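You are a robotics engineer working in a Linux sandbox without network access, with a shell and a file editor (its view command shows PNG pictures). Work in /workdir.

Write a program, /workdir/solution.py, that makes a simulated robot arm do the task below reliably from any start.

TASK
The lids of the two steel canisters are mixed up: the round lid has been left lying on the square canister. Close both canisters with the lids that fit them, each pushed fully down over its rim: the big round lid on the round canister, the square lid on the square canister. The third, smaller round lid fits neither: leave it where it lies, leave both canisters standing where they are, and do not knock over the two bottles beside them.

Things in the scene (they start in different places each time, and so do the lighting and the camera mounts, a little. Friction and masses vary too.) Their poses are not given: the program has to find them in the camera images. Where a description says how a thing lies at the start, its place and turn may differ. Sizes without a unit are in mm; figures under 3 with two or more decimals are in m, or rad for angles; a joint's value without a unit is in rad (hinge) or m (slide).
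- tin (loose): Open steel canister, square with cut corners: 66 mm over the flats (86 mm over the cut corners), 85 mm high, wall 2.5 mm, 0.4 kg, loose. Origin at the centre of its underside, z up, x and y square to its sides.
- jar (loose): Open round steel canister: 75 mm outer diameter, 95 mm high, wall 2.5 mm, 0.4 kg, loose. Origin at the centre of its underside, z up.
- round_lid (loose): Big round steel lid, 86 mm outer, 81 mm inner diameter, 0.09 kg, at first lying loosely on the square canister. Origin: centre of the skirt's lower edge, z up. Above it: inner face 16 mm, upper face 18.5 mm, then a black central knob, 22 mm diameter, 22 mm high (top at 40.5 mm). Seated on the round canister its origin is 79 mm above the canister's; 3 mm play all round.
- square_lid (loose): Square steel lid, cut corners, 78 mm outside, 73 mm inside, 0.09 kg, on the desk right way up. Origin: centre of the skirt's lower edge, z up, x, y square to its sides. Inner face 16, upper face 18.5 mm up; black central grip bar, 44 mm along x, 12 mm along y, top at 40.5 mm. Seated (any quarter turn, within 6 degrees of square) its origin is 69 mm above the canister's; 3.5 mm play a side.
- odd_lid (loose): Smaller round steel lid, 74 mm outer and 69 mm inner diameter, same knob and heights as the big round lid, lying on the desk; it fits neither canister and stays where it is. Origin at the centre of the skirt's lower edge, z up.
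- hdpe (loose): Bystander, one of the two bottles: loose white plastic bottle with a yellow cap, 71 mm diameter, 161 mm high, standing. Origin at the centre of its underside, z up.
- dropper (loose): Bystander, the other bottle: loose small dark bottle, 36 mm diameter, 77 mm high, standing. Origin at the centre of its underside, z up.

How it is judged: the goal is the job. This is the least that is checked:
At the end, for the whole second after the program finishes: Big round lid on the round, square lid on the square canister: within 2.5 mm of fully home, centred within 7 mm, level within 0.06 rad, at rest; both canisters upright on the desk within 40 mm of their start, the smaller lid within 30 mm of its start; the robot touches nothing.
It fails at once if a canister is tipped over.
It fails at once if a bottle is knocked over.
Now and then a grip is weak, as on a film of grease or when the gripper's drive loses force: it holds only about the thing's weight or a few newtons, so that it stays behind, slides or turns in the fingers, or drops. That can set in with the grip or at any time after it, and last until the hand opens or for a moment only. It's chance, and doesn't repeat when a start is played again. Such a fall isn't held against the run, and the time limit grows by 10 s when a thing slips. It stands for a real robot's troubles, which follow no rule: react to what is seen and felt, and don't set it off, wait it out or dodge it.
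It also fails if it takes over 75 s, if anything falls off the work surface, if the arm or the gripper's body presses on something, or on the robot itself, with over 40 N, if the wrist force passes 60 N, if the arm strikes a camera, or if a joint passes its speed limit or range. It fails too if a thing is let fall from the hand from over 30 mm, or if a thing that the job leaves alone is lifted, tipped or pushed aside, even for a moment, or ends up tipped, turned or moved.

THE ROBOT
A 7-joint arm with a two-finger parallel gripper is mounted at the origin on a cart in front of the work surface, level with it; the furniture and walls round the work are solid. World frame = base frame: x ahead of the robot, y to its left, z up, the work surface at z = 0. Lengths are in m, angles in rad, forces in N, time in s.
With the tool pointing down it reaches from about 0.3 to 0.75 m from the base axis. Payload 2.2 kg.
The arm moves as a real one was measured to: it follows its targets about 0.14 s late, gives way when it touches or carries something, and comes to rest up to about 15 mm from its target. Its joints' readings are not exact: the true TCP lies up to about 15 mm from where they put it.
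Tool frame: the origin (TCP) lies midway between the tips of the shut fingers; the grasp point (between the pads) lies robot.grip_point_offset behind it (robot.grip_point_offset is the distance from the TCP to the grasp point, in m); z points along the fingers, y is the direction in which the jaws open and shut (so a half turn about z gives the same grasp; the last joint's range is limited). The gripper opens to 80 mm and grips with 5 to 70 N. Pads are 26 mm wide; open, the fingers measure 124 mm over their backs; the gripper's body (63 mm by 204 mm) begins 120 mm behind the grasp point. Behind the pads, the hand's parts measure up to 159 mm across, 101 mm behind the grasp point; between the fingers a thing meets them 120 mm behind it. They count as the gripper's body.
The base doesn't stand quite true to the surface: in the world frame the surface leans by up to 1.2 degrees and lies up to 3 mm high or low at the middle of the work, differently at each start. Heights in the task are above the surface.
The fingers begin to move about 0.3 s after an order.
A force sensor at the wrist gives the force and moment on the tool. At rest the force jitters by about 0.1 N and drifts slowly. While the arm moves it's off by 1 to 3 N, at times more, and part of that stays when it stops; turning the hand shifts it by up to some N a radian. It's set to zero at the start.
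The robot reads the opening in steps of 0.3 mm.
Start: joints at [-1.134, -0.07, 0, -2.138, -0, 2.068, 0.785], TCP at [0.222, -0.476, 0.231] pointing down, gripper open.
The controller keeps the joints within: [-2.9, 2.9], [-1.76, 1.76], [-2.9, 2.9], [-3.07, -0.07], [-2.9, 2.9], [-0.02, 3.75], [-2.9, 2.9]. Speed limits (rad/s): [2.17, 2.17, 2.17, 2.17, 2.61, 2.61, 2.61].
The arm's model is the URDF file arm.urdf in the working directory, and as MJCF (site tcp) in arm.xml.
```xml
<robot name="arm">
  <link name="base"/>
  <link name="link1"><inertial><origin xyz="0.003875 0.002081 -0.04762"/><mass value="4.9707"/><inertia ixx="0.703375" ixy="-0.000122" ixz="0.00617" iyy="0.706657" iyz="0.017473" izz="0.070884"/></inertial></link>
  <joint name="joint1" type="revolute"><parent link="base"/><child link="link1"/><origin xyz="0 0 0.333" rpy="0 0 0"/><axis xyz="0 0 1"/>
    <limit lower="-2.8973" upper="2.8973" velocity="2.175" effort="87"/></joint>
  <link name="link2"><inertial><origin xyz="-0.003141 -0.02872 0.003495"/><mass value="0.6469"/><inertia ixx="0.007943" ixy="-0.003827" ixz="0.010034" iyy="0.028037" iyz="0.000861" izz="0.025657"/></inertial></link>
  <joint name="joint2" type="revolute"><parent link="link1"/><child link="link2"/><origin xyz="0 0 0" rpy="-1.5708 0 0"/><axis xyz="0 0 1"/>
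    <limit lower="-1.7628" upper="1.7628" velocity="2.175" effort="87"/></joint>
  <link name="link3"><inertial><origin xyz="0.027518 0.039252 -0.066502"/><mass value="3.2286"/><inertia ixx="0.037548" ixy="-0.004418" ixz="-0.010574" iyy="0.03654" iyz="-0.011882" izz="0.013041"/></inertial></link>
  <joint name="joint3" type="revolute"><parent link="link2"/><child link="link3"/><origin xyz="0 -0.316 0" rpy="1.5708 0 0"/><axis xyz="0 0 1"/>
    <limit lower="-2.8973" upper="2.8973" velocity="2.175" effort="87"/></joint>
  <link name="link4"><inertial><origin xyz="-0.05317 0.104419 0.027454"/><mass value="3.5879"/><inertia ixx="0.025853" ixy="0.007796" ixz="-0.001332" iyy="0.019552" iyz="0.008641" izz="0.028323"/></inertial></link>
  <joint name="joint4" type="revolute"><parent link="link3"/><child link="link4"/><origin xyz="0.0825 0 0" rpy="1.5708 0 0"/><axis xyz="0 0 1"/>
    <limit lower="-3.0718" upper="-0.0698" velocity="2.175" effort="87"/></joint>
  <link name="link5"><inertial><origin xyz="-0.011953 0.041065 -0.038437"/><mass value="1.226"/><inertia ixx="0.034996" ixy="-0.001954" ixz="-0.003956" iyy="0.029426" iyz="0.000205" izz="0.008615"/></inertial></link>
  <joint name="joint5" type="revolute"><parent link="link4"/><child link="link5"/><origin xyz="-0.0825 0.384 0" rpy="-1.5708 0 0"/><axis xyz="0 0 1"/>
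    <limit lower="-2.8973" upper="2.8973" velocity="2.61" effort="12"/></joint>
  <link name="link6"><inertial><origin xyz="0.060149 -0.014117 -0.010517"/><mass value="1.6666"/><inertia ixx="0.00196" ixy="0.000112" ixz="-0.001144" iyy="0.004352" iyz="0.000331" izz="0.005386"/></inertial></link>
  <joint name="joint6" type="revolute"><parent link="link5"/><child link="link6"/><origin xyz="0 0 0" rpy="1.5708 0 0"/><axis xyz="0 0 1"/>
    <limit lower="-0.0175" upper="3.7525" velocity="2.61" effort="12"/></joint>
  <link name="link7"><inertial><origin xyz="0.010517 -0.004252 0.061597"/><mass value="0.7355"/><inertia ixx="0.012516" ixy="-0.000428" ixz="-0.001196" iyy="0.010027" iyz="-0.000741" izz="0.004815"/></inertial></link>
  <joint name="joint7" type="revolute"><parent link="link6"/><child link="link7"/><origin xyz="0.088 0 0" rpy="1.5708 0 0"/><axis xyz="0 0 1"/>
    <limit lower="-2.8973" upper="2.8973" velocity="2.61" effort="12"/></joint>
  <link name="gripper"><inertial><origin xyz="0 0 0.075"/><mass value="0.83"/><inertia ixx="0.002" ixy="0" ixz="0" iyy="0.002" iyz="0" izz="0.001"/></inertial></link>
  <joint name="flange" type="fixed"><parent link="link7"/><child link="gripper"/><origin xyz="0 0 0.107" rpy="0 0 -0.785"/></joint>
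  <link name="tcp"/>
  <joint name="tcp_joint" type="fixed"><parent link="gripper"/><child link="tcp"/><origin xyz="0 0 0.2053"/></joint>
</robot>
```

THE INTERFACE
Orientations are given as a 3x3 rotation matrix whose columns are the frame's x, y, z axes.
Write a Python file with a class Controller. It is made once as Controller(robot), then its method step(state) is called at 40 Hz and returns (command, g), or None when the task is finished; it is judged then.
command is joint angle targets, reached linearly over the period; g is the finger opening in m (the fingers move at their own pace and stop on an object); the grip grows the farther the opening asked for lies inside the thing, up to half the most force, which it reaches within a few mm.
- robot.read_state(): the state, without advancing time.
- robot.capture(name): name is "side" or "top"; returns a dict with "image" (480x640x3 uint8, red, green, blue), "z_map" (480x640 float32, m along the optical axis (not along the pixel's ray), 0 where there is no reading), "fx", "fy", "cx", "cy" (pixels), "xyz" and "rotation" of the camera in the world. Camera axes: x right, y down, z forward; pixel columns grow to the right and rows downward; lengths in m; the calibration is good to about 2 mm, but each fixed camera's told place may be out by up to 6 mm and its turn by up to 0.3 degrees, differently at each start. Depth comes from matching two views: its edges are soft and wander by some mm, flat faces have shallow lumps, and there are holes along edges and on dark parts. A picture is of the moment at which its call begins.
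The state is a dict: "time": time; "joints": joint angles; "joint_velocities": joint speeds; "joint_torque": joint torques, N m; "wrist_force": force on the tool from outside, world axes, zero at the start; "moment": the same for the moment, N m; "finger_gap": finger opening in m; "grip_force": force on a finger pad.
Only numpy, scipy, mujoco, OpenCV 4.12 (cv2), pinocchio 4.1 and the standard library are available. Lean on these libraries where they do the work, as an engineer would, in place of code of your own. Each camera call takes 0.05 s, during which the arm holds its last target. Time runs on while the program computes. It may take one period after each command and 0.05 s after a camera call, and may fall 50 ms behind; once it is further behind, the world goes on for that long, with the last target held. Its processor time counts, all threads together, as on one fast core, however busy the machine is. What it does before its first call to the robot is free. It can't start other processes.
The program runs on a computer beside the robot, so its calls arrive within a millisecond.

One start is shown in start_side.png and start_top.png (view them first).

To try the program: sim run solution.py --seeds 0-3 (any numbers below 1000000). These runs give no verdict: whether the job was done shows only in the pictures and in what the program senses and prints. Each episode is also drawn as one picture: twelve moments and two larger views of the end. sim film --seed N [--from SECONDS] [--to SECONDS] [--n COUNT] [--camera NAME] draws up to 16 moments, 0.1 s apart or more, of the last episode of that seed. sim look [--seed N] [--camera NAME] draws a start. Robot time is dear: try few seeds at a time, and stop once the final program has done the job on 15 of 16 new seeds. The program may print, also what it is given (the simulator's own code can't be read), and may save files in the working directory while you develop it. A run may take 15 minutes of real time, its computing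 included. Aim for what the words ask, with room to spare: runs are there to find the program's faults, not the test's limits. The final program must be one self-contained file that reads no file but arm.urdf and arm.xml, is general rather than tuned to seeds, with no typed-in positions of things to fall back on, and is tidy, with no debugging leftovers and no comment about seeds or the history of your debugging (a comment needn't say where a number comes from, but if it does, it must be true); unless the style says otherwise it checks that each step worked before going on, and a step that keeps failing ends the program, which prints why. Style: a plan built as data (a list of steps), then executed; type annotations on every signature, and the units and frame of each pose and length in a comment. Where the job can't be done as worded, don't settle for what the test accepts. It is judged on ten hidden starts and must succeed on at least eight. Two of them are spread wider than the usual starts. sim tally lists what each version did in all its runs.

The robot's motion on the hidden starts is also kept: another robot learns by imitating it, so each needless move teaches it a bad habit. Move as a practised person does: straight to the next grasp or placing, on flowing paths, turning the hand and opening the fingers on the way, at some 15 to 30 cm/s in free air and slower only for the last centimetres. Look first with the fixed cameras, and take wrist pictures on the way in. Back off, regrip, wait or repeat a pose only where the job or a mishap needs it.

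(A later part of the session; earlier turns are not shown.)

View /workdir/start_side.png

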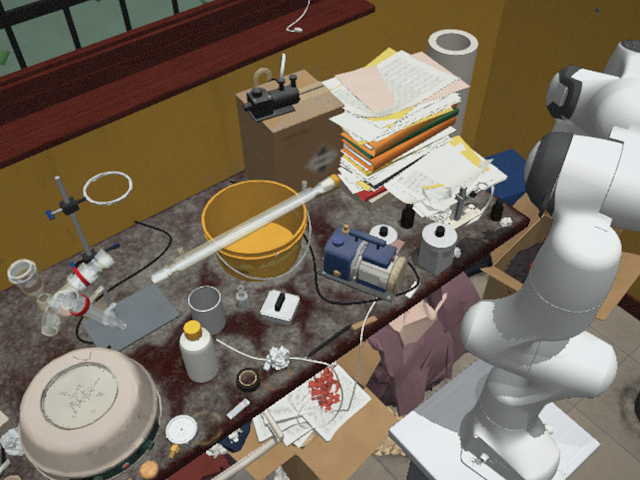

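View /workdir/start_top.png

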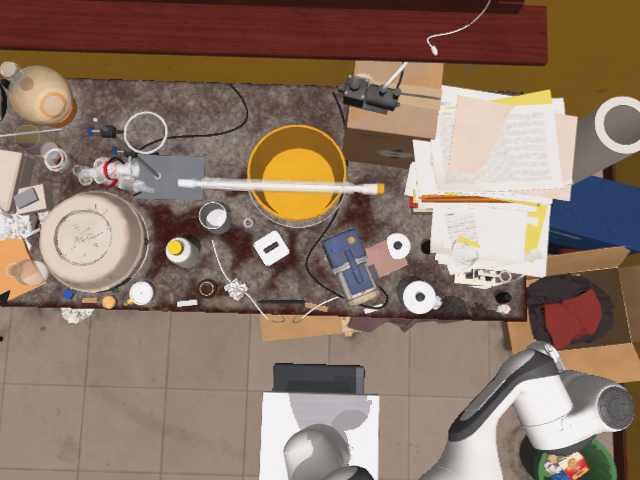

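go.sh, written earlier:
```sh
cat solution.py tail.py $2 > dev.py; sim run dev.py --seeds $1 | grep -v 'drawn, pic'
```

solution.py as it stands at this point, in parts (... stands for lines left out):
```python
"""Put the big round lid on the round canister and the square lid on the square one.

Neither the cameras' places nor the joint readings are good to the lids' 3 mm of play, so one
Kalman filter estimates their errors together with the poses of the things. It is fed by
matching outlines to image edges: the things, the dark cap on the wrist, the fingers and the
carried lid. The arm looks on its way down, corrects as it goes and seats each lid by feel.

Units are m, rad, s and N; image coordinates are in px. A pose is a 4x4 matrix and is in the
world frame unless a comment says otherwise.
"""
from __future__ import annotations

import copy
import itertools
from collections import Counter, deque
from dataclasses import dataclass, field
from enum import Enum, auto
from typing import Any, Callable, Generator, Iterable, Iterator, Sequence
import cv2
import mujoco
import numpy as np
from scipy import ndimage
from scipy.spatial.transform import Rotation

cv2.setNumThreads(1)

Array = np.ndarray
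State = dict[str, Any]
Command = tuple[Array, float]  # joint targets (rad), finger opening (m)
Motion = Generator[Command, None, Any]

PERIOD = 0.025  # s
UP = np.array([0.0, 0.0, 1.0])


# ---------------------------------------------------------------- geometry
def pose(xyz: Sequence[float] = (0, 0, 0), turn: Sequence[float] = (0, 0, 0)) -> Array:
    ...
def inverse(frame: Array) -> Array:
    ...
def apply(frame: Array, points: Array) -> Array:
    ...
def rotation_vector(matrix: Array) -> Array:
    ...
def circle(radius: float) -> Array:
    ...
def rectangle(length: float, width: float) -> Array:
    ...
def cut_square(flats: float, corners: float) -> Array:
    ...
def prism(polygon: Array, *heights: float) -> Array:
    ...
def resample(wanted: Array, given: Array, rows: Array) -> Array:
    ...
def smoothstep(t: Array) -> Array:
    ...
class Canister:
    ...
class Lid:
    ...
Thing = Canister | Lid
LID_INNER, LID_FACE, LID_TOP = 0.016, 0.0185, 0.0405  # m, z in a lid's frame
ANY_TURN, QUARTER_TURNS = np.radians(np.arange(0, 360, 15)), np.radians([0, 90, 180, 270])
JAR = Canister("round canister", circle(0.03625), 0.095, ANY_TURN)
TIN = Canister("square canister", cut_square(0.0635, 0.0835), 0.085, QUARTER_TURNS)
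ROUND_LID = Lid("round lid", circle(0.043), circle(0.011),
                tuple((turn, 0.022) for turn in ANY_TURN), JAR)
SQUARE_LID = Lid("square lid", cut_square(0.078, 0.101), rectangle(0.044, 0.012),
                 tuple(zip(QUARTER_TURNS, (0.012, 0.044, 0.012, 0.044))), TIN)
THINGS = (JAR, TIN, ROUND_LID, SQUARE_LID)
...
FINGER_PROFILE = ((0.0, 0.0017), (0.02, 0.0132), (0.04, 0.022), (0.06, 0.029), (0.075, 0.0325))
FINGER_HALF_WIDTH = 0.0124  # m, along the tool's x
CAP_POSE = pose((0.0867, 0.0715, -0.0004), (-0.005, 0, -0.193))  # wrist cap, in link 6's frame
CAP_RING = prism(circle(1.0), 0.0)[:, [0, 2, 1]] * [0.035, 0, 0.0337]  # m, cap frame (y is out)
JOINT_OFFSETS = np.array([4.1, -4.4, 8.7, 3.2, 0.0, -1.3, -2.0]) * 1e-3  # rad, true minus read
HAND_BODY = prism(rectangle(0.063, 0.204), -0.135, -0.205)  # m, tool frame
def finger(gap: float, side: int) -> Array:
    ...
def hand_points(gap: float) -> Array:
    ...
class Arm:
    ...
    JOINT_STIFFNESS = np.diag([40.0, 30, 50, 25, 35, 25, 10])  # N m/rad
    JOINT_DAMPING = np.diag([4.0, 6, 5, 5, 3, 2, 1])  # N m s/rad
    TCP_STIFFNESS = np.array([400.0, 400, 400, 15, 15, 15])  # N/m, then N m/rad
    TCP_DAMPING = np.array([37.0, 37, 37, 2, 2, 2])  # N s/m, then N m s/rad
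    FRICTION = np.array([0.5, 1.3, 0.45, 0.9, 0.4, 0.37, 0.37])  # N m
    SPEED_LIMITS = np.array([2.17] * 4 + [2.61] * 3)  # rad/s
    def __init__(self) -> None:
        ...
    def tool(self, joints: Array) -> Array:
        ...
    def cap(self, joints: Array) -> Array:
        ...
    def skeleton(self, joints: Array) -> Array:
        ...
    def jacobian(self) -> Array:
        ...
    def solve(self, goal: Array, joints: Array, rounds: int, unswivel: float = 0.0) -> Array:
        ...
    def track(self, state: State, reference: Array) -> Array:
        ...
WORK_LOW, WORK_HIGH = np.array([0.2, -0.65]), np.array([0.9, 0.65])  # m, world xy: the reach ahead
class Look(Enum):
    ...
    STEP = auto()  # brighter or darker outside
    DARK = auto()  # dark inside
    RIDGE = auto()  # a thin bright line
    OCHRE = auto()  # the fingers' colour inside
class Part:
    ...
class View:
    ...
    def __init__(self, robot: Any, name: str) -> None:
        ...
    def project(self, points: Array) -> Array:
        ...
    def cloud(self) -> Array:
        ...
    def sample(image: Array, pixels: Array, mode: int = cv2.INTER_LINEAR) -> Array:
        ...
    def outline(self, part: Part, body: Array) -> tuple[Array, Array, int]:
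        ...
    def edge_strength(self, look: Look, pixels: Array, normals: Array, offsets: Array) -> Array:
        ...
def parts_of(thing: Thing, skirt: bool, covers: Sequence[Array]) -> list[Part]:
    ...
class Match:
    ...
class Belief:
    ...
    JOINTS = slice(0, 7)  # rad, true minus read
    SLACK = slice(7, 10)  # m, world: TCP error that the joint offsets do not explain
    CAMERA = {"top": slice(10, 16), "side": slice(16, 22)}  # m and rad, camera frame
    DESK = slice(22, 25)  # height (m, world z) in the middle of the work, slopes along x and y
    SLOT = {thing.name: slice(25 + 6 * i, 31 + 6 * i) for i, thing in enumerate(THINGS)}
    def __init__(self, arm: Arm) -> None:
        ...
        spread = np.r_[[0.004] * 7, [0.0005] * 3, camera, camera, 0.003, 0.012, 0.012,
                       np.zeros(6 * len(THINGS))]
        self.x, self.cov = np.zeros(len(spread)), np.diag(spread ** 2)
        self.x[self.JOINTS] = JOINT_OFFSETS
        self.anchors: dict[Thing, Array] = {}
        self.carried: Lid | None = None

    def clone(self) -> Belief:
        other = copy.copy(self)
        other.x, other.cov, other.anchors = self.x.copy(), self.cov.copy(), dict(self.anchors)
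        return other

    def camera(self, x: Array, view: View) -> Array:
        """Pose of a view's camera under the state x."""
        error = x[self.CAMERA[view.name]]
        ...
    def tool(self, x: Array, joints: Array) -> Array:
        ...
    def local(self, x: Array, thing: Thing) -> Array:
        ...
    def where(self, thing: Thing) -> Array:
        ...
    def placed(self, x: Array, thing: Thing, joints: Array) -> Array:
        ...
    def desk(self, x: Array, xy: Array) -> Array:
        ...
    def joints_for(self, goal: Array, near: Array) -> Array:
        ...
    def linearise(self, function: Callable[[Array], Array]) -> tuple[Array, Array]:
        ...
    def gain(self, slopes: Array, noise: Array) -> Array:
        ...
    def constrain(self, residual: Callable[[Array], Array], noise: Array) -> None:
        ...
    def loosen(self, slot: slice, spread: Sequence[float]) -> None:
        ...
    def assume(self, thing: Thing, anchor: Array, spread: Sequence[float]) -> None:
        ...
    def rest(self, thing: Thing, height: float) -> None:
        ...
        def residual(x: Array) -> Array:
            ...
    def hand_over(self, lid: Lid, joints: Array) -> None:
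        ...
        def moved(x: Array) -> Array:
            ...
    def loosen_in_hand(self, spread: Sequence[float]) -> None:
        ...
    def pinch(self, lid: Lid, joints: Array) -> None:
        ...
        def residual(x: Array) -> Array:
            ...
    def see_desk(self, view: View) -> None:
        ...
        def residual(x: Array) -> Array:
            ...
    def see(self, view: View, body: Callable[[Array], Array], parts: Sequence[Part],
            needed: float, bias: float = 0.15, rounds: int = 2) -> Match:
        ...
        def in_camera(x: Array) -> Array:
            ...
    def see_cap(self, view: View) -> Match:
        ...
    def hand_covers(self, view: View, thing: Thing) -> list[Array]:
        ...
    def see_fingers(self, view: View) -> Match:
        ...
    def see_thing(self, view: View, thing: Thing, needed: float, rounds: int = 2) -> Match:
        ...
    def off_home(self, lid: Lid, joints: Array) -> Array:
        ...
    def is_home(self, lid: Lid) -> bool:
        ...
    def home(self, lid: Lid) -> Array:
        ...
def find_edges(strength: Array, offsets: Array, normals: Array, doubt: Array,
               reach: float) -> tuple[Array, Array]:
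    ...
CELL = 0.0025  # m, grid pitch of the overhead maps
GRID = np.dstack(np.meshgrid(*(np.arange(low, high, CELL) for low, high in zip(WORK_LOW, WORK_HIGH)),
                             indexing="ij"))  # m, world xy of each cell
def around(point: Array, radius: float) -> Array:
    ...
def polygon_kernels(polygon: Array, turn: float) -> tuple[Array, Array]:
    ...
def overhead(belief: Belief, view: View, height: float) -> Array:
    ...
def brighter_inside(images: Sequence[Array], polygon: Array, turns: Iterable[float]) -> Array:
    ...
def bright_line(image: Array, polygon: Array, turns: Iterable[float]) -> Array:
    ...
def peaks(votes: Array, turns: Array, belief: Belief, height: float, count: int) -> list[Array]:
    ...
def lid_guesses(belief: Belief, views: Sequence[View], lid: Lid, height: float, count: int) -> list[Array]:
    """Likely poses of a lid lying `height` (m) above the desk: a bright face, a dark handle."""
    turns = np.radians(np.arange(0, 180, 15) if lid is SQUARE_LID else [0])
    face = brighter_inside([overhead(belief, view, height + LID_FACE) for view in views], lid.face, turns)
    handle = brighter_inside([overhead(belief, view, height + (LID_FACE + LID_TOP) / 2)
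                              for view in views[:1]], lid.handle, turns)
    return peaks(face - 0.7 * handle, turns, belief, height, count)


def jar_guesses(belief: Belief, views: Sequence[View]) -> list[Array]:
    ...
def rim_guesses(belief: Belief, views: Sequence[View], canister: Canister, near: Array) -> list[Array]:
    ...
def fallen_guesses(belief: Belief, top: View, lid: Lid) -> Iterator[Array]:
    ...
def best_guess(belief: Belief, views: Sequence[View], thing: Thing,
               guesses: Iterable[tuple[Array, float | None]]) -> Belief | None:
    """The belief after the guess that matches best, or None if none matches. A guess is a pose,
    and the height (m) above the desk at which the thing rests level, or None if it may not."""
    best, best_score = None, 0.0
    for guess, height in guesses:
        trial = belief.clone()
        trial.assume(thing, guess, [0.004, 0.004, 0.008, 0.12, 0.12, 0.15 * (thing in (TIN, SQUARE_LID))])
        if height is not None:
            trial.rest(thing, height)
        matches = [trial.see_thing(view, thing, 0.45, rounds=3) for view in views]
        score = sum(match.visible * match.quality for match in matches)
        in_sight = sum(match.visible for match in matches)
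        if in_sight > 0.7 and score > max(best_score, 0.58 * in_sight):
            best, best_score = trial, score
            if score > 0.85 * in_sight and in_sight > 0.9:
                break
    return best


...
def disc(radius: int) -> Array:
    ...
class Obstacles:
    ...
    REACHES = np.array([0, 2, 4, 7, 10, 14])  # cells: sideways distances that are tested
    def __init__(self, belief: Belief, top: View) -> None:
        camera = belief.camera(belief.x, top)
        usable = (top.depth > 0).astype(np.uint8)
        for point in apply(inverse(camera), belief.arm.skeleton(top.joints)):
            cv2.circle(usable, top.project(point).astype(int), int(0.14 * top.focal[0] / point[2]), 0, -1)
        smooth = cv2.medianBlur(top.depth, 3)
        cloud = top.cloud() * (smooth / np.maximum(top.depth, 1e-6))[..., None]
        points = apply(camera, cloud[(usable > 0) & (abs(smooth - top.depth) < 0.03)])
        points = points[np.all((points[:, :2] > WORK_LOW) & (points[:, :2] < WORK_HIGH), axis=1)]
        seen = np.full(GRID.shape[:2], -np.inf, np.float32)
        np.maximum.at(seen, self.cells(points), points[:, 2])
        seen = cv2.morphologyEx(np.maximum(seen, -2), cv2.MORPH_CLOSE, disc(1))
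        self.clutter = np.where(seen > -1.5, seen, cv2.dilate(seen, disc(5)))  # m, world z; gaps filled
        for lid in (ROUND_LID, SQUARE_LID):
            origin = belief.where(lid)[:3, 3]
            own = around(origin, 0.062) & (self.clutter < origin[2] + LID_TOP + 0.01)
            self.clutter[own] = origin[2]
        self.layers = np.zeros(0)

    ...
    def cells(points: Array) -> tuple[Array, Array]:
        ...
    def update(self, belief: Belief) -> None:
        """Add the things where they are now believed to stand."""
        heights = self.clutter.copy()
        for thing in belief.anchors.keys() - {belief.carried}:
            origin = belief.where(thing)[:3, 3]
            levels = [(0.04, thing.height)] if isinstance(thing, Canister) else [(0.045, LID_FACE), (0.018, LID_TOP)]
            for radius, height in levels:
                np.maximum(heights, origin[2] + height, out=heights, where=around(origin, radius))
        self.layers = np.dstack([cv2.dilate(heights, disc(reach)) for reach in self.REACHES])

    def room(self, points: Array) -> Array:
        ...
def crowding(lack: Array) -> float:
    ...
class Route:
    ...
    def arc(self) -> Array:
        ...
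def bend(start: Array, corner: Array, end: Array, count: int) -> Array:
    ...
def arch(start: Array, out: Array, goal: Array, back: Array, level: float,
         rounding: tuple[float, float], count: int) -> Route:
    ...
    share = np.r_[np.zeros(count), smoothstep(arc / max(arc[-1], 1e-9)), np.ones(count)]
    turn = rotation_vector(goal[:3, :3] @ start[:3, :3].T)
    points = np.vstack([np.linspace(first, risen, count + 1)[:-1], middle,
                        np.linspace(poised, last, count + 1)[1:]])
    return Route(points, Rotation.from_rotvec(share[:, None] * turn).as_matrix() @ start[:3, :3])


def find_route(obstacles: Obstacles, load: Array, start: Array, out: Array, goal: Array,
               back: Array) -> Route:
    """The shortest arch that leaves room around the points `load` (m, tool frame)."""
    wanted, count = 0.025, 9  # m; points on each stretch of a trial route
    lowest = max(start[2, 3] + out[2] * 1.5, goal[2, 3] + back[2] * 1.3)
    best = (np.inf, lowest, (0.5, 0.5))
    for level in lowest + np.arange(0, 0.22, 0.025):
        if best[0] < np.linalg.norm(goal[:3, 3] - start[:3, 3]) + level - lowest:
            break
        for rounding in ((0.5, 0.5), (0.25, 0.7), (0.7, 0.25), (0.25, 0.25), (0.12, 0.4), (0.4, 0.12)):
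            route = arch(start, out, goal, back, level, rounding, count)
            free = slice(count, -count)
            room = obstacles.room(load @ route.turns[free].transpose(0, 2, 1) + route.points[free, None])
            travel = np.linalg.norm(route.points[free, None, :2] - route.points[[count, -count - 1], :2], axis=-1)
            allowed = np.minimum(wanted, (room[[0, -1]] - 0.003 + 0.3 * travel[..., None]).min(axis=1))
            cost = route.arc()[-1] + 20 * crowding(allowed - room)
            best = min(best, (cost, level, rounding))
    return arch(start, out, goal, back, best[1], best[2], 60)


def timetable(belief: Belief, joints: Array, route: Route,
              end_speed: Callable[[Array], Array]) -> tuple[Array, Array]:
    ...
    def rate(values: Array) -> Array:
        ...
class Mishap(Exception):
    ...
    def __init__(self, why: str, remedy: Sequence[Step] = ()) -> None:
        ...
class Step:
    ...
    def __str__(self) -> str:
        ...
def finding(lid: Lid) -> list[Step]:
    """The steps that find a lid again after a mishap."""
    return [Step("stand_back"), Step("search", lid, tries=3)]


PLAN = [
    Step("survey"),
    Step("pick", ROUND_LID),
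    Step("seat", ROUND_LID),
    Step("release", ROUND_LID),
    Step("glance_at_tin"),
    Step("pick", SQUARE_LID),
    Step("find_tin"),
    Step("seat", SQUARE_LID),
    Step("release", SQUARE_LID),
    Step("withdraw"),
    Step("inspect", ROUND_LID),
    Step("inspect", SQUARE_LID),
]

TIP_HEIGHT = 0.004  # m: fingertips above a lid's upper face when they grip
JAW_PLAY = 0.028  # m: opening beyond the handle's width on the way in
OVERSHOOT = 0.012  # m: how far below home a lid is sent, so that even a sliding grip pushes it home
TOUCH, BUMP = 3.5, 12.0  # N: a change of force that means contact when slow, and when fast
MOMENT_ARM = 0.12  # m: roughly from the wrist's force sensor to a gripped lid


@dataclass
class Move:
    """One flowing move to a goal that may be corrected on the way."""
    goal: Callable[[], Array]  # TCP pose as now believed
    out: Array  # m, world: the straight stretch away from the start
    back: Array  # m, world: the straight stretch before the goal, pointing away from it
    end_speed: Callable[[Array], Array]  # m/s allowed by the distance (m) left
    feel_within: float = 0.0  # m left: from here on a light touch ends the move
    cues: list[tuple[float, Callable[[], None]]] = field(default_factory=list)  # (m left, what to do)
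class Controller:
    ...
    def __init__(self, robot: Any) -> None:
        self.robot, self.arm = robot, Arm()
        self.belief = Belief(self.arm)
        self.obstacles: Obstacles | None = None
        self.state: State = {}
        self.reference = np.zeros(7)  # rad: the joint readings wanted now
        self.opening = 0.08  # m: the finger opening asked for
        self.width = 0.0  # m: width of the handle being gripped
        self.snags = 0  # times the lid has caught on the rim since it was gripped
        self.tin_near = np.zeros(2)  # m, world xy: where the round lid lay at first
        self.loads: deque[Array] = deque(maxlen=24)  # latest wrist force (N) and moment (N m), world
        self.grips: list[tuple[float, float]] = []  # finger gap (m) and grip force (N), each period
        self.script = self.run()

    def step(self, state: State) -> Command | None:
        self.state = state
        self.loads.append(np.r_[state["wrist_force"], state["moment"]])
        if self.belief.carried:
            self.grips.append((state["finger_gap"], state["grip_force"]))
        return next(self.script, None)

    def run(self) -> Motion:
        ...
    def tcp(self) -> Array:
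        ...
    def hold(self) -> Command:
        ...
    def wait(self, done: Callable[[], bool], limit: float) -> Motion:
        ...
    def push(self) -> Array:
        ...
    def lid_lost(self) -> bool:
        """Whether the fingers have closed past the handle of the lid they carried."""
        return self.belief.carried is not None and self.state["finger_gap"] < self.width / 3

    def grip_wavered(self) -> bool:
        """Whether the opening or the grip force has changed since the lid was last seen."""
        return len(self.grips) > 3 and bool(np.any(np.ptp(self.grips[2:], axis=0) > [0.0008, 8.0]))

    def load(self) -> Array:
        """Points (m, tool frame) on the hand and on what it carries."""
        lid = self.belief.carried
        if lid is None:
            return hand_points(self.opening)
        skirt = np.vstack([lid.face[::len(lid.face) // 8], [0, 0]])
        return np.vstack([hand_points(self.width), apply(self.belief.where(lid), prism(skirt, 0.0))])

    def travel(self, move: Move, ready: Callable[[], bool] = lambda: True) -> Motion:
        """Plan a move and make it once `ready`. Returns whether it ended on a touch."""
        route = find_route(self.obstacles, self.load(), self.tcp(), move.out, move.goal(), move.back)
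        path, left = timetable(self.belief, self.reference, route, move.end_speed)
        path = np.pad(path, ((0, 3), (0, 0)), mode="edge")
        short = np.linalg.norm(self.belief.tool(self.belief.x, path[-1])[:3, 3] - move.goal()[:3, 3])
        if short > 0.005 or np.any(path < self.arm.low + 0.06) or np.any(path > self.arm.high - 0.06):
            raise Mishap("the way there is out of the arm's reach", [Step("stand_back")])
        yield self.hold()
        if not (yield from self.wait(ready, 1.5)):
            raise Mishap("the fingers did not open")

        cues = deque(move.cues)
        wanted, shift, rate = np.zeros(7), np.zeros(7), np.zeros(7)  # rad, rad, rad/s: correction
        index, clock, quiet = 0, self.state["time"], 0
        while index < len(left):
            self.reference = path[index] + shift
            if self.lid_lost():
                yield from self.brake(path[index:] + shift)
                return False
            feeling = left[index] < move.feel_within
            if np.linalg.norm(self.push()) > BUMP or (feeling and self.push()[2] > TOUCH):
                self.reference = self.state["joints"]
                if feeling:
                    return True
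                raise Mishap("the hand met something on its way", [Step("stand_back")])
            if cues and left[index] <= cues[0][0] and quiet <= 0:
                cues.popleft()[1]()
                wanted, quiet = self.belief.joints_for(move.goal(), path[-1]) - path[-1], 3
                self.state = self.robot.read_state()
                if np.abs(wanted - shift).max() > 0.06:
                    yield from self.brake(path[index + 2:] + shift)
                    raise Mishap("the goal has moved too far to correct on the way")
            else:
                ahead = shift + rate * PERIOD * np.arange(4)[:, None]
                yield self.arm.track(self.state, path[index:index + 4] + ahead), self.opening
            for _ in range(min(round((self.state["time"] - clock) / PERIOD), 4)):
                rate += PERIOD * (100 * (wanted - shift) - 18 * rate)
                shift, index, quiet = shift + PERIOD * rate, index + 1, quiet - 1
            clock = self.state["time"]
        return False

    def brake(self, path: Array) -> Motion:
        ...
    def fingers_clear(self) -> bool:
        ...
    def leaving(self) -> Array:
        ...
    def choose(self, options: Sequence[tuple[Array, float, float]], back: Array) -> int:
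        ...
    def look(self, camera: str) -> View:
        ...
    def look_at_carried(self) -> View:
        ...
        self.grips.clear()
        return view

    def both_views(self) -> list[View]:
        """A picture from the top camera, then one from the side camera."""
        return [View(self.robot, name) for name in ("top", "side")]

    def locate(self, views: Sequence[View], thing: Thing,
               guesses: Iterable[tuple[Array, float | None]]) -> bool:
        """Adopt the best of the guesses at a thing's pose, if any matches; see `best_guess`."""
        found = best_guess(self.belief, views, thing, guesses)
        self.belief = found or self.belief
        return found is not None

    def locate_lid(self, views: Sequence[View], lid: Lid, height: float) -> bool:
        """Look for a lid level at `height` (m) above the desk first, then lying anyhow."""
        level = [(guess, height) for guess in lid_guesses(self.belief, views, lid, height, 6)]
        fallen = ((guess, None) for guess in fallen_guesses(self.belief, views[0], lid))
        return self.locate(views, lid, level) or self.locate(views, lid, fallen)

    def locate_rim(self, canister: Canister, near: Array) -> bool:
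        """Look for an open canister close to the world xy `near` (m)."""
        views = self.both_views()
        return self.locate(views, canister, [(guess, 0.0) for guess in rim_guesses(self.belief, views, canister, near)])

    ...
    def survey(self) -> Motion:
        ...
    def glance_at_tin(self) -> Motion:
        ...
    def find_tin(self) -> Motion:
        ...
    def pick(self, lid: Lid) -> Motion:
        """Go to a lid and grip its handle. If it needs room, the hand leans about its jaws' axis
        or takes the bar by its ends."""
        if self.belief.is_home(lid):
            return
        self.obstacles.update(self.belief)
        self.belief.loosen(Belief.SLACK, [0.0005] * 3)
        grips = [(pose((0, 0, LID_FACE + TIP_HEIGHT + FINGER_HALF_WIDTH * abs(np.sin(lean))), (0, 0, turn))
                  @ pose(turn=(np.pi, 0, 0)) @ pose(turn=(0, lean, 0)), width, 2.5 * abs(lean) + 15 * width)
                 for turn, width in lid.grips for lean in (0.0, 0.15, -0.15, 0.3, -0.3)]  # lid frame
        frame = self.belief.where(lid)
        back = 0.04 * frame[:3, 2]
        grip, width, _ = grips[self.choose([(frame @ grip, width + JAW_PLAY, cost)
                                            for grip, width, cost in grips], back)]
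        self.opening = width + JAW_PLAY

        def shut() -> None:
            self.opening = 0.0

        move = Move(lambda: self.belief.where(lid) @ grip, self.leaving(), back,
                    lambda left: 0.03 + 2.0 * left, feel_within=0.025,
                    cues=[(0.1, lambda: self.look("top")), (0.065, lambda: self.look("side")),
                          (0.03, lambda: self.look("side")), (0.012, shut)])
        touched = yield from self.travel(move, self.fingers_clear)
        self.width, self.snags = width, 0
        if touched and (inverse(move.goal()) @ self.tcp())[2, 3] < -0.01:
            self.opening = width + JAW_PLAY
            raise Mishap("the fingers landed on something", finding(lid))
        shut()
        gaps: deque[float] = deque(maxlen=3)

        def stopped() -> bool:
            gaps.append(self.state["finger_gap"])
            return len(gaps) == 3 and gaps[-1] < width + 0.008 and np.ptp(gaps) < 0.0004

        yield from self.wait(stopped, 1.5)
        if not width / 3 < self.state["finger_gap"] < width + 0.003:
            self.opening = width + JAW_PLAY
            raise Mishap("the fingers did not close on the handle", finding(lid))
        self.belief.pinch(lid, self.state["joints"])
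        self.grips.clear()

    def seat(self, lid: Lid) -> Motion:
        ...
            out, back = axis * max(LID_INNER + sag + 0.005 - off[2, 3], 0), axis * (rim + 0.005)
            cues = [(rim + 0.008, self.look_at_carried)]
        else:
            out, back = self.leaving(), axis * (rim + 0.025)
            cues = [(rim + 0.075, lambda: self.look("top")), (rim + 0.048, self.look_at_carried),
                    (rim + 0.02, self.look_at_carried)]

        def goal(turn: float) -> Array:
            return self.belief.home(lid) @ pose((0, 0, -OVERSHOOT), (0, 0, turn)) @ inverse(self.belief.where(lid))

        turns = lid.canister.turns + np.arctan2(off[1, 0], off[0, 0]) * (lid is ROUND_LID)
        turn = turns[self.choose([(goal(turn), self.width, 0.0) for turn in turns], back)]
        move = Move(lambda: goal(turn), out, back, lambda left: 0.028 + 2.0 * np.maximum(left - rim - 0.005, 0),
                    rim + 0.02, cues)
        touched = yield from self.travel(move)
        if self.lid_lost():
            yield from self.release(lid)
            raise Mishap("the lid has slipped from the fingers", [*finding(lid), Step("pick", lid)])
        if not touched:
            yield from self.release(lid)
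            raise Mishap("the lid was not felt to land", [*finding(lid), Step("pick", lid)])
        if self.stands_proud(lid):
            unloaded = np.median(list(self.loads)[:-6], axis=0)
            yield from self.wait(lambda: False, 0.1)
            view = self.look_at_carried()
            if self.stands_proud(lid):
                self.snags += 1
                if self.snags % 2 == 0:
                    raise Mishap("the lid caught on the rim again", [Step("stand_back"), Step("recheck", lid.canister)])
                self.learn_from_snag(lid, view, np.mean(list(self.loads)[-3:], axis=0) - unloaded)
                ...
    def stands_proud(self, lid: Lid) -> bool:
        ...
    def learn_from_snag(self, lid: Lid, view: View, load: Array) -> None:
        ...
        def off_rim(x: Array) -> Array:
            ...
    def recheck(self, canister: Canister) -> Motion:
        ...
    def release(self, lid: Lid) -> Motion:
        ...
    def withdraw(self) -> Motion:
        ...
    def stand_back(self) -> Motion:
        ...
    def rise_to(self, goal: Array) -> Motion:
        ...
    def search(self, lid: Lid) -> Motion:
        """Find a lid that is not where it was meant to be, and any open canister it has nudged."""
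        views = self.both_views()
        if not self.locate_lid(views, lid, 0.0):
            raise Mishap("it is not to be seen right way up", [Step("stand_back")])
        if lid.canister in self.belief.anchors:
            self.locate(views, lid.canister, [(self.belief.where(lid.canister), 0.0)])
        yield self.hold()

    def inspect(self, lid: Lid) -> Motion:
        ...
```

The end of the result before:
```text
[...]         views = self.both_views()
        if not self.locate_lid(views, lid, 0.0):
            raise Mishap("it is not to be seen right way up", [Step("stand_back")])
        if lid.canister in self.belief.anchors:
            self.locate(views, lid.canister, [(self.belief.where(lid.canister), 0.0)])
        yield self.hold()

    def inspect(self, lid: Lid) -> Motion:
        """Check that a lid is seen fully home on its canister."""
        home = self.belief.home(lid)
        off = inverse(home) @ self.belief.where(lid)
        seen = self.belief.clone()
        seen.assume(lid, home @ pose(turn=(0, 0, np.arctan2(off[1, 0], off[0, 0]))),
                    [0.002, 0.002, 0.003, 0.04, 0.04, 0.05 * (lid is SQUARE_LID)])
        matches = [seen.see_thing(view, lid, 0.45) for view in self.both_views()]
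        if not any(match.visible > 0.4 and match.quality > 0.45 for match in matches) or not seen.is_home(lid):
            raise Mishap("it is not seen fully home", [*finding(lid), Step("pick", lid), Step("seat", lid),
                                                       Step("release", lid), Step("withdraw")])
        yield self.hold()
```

```bash
cd /workdir; python - <<'E'
import re
s=open('solution.py').read()
def R(a,b):
    global s
    assert s.count(a)==1,(s.count(a),a);s=s.replace(a,b)
R('''               guesses: Iterable[tuple[Array, float | None]]) -> Belief | None:
    """The belief after the guess that matches best, or None if none matches. A guess is a pose,
    and the height (m) above the desk at which the thing rests level, or None if it may not."""''','''               guesses: Iterable[Guess], needed: float) -> Belief | None:
    """The belief after the guess that matches best, or None if none has the quality `needed`."""''')
R("0.58 * in_sight","needed * in_sight")
R("Motion = Generator","Guess = tuple[Array, float | None]  # a pose; height (m) above the desk if it rests level there\nMotion = Generator")
R('''    def locate(self, views: Sequence[View], thing: Thing,
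               guesses: Iterable[tuple[Array, float | None]]) -> bool:''','''    def locate(self, views: Sequence[View], thing: Thing, guesses: Iterable[Guess], needed: float = 0.58) -> bool:''')
R("best_guess(self.belief, views, thing, guesses)","best_guess(self.belief, views, thing, guesses, needed)")
R("return self.locate(views, lid, level) or self.locate(views, lid, fallen)","return self.locate(views, lid, level, 0.7) or self.locate(views, lid, itertools.chain(level, fallen))")
R('''    handle = brighter_inside([overhead(belief, view, height + (LID_FACE + LID_TOP) / 2)
                              for view in views[:1]], lid.handle, turns)''','''    handle = brighter_inside([overhead(belief, views[0], height + (LID_FACE + LID_TOP) / 2)], lid.handle, turns)''')
R('''a bright face, a dark handle."""''','''a bright face, a dark handle.
    The first of the views is from the top."""''')
R("seen = np.full(GRID.shape[:2], -np.inf, np.float32)","unseen = -2.0  # m, world z: below the floor\n        seen = np.full(GRID.shape[:2], unseen, np.float32)")
R("cv2.morphologyEx(np.maximum(seen, -2), ","cv2.morphologyEx(seen, ");R("seen > -1.5","seen > unseen")
R("self.layers = np.zeros(0)","self.layers = np.zeros(0)  # m, world z: the highest point within each of REACHES")
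R("def load(self)","def bulk(self)");R("self.load()","self.bulk()")
R("obstacles: Obstacles, load: Array","obstacles: Obstacles, bulk: Array");R("points `load` (m, tool","points `bulk` (m, tool");R("room(load @","room(bulk @")
s=s.replace("self.grips","self.grip_log")
R("list[tuple[float, Callable[[], None]]]","list[tuple[float, Callable[[], Any]]]")
R('''            levels = [(0.04, thing.height)] if isinstance(thing, Canister) else [(0.045, LID_FACE), (0.018, LID_TOP)]
            for radius, height in levels:''','''            discs = [(0.04, thing.height)] if isinstance(thing, Canister) else [(0.045, LID_FACE), (0.018, LID_TOP)]
            for radius, height in discs:  # m, m above the thing's origin''')
R('''        views = self.both_views()
        return self.locate(views, canister, [(guess, 0.0) for guess in rim_guesses(self.belief, views, canister, near)])''','''        views = self.both_views()
        guesses = rim_guesses(self.belief, views, canister, near)
        return self.locate(views, canister, [(guess, 0.0) for guess in guesses])''')
R('''                    raise Mishap("the lid caught on the rim again", [Step("stand_back"), Step("recheck", lid.canister)])''','''                    raise Mishap("the lid caught on the rim again",
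                                 [Step("stand_back"), Step("recheck", lid.canister)])''')
R('''        def goal(turn: float) -> Array:
''','''        def goal(turn: float) -> Array:
            """TCP pose that puts the lid OVERSHOOT below home, at `turn` (rad) on its canister."""
''')
R('''        grips = [(pose((0, 0, LID_FACE + TIP''','''        # each grip: TCP pose in the lid's frame, width held (m), cost
        grips = [(pose((0, 0, LID_FACE + TIP''')
R("0.3, -0.3)]  # lid frame","0.3, -0.3)]")
R("back = 0.04 * frame[:3, 2]","back = 0.04 * frame[:3, 2]  # m, world")
R('''        gaps: deque[float] = deque(maxlen=3)
''','''        gaps: deque[float] = deque(maxlen=3)  # m: the latest finger gaps
''')
R('''    `anchor`''','') if False else None
R('''    def clone(self) -> Belief:
''','''    def clone(self) -> Belief:
        """An independent copy, for trying out a guess."""
''')
R('''    def step(self, state: State) -> Command | None:
''','''    def step(self, state: State) -> Command | None:
        """The command for the coming period, or None when the program has ended."""
''')
R("Units are m, rad, s and N; image coordinates are in px. A pose is a 4x4 matrix and is in the\nworld frame unless a comment says otherwise.","Units are m, rad, s and N; image coordinates are in px. A pose is a 4x4 matrix (translation in\nm) and is in the world frame unless a comment says otherwise.")
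open('solution.py','w').write(s)
import ast
for n in ast.walk(ast.parse(s)):
    if isinstance(n,ast.FunctionDef) and (n.returns is None or any(a.annotation is None and a.arg!='self' for a in n.args.args)):print('unannotated',n.name)
print(max(map(len,s.splitlines())))
E
cat > ends.py <<'E'
import sys,glob,cv2,numpy as np,os
I=[]
for s in sys.argv[1:]:
    im=cv2.imread(max(glob.glob(f'pics/film_*_{s}.png'),key=os.path.getmtime))
    a=cv2.resize(np.hstack([im[815:985,130:450],im[845:1015,730:1050]]),None,fx=1.5,fy=1.5,interpolation=cv2.INTER_CUBIC);I.append(cv2.putText(a,s,(4,20),0,.7,(255,255,0),2))
cv2.imwrite('pics/m.png',np.vstack([np.hstack(I[i:i+2]) for i in range(0,len(I),2)]))
E
sim run solution.py --seeds 2000-2007 | grep -v 'drawn\|printed'; python ends.py $(seq 2000 2007)
```

View /workdir/pics/m.png

```text
117
seed 2000: ran (24.63 s, 1.03 s of it while the program computed)
  peaks (forces smoothed over 0.04 s; joint_speed as a share of its limit): {'wrist_N': 5.39, 'joint_speed': 0.55}
    12.3 s, seat (square lid): the lid has slipped from the fingers
    Both lids are seated after 23.3 s.
seed 2001: ran (17.84 s, 0.74 s of it while the program computed)
  peaks (forces smoothed over 0.04 s; joint_speed as a share of its limit): {'wrist_N': 4.4, 'joint_speed': 0.55}
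    Both lids are seated after 16.5 s.
seed 2002: ran (17.79 s, 0.72 s of it while the program computed)
  peaks (forces smoothed over 0.04 s; joint_speed as a share of its limit): {'wrist_N': 3.27, 'joint_speed': 0.56}
    Both lids are seated after 16.5 s.
seed 2003: ran (17.32 s, 0.72 s of it while the program computed)
  peaks (forces smoothed over 0.04 s; joint_speed as a share of its limit): {'wrist_N': 5.41, 'joint_speed': 0.56}
    Both lids are seated after 16.0 s.
seed 2004: ran (17.77 s, 0.75 s of it while the program computed)
  peaks (forces smoothed over 0.04 s; joint_speed as a share of its limit): {'wrist_N': 4.58, 'joint_speed': 0.41}
    Both lids are seated after 16.5 s.
seed 2005: ran (19.61 s, 0.78 s of it while the program computed)
  peaks (forces smoothed over 0.04 s; joint_speed as a share of its limit): {'wrist_N': 5.27, 'joint_speed': 0.4}
    Both lids are seated after 18.3 s.
seed 2006: ran (18.19 s, 0.74 s of it while the program computed)
  peaks (forces smoothed over 0.04 s; joint_speed as a share of its limit): {'wrist_N': 4.15, 'joint_speed': 0.54}
    Both lids are seated after 16.9 s.
seed 2007: ran (18.37 s, 0.72 s of it while the program computed)
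  peaks (forces smoothed over 0.04 s; joint_speed as a share of its limit): {'wrist_N': 4.33, 'joint_speed': 0.35}
    Both lids are seated after 17.1 s.
8 run
```

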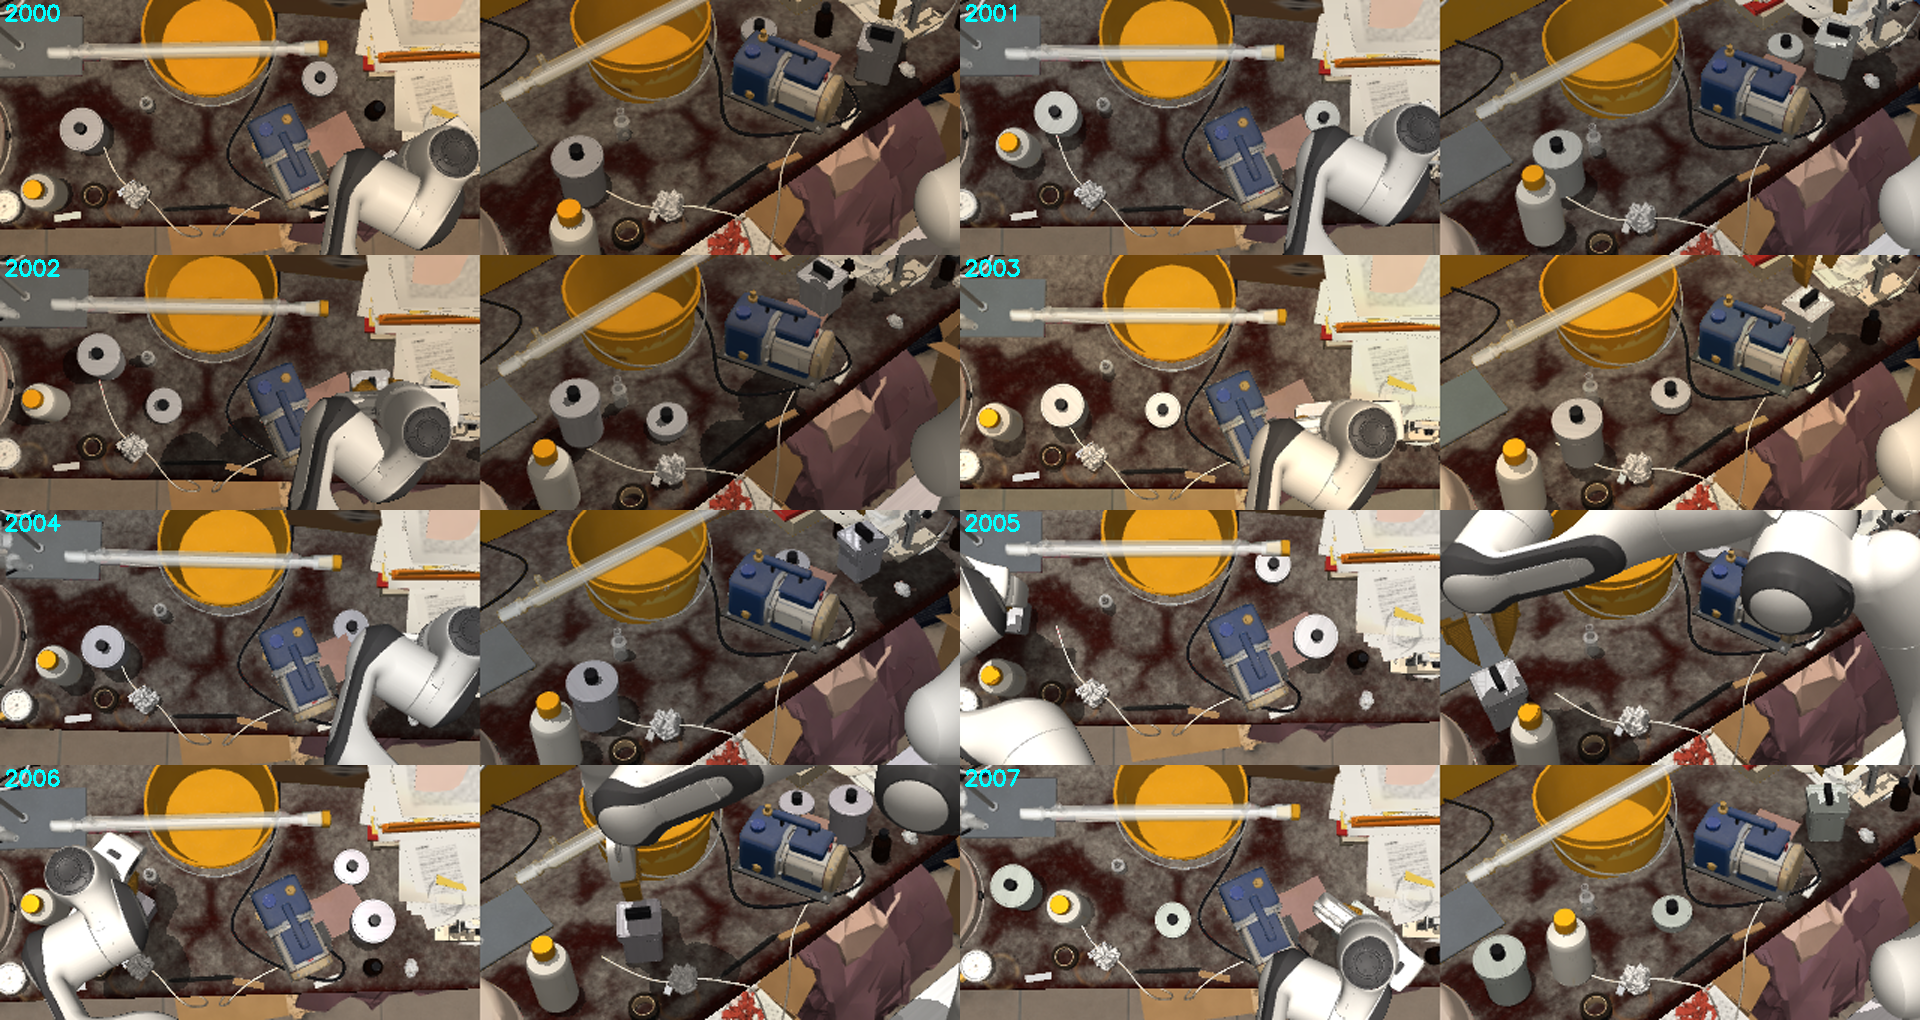

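```bash
cd /workdir; sim run solution.py --seeds 2008-2015 | grep -v 'drawn\|printed'; python ends.py $(seq 2008 2015); sim tally; sim film --seed 2000 --from 10.8 --to 13.8 --n 12 --camera side
```

View /workdir/pics/m.png

```text
seed 2008: ran (18.1 s, 0.75 s of it while the program computed)
  peaks (forces smoothed over 0.04 s; joint_speed as a share of its limit): {'wrist_N': 3.47, 'joint_speed': 0.27}
    Both lids are seated after 16.8 s.
seed 2009: ran (20.17 s, 0.77 s of it while the program computed)
  peaks (forces smoothed over 0.04 s; joint_speed as a share of its limit): {'wrist_N': 3.6, 'joint_speed': 0.36}
    Both lids are seated after 18.9 s.
seed 2010: ran (19.27 s, 0.79 s of it while the program computed)
  peaks (forces smoothed over 0.04 s; joint_speed as a share of its limit): {'wrist_N': 5.26, 'joint_speed': 0.43}
    Both lids are seated after 18.0 s.
seed 2011: ran (19.21 s, 0.86 s of it while the program computed)
  peaks (forces smoothed over 0.04 s; joint_speed as a share of its limit): {'wrist_N': 5.12, 'joint_speed': 0.55}
    Both lids are seated after 17.9 s.
seed 2012: ran (19.56 s, 0.66 s of it while the program computed)
  peaks (forces smoothed over 0.04 s; joint_speed as a share of its limit): {'wrist_N': 5.04, 'joint_speed': 0.3}
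    Both lids are seated after 18.3 s.
seed 2013: ran (17.36 s, 0.71 s of it while the program computed)
  peaks (forces smoothed over 0.04 s; joint_speed as a share of its limit): {'wrist_N': 5.58, 'joint_speed': 0.32}
    Both lids are seated after 16.1 s.
seed 2014: ran (19.85 s, 0.72 s of it while the program computed)
  peaks (forces smoothed over 0.04 s; joint_speed as a share of its limit): {'wrist_N': 4.17, 'joint_speed': 0.32}
    Both lids are seated after 18.6 s.
seed 2015: ran (17.76 s, 0.73 s of it while the program computed)
  peaks (forces smoothed over 0.04 s; joint_speed as a share of its limit): {'wrist_N': 5.62, 'joint_speed': 0.56}
    Both lids are seated after 16.5 s.
8 run
versions 1-1: 12 runs
version 2, probe.py: 1 runs, on seeds 0; peak wrist force 1 N, highest fall 0 mm, largest shift of a thing to be left alone 0 mm
version 3, p2.py: 4 runs, on seeds 1-4; peak wrist force 2 N, highest fall 0 mm, largest shift of a thing to be left alone 0 mm
version 4, dev.py: 2 runs, on seeds 0-1; peak wrist force 2 N, highest fall 0 mm, largest shift of a thing to be left alone 0 mm
version 5, dev.py: 2 runs, on seeds 0-1; peak wrist force 5 N, highest fall 0 mm, largest shift of a thing to be left alone 0 mm
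version 6, dev.py: 1 runs, on seeds 1; peak wrist force 6 N, highest fall 0 mm, largest shift of a thing to be left alone 0 mm
version 7, dev.py: 4 runs, on seeds 40,42,54,57; peak wrist force 6 N, highest fall 0 mm, largest shift of a thing to be left alone 0 mm
version 8, dev.py: 4 runs, on seeds 0-1,42,57; peak wrist force 6 N, highest fall 152 mm, largest shift of a thing to be left alone 9 mm
version 9, dev.py: 8 runs, on seeds 100-107; peak wrist force 6 N, highest fall 0 mm, largest shift of a thing to be left alone 0 mm
version 10, dev.py: 4 runs, on seeds 100-103; peak wrist force 6 N, highest fall 4 mm, largest shift of a thing to be left alone 2 mm
version 11, dev.py: 4 runs, on seeds 104-107; peak wrist force 5 N, highest fall 15 mm, largest shift of a thing to be left alone 0 mm
version 12, dev.py: 3 runs, on seeds 102,104-105; peak wrist force 5 N, highest fall 0 mm, largest shift of a thing to be left alone 1 mm
version 13, solution.py as it stands: 16 runs, on seeds 2000-2015; peak wrist force 6 N, highest fall 0 mm, largest shift of a thing to be left alone 0 mm
picture: /workdir/pics/part_0_2000.png
```

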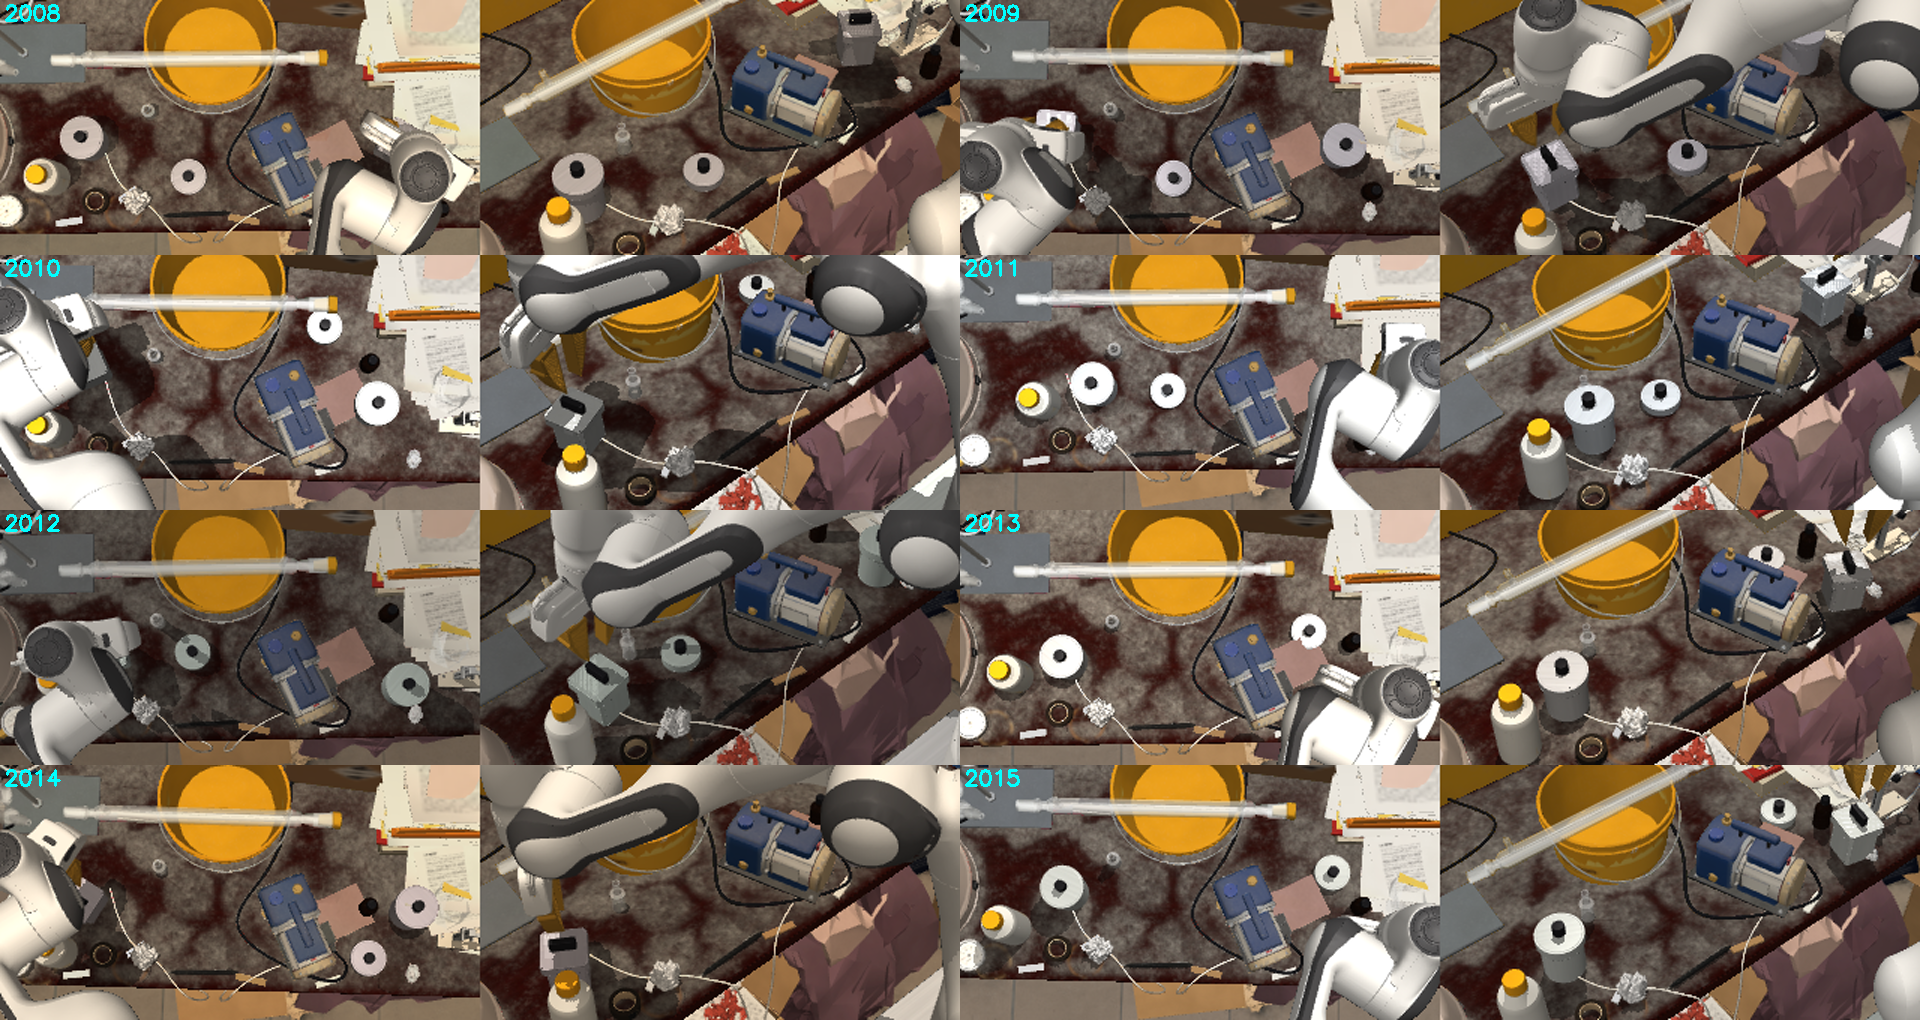

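```bash
cd /workdir; rm -rf data __pycache__ grab.py probe.py probe2.py p2.py viz.py v2.py v3.py v4.py id.py plot.py osim.py m.py cal.py tp.py tj.py tc.py ti.py tm.py ev.py jv.py end.py ends.py tail.py dev.py hook_touch.py hook_drop.py hook2.py go.sh; ls; sim tally solution.py | tail -1
```

```text
arm.urdf
arm.xml
pics
solution.py
start_side.png
start_top.png
version 13, solution.py as it stands: 16 runs, on seeds 2000-2015; peak wrist force 6 N, highest fall 0 mm, largest shift of a thing to be left alone 0 mm
```

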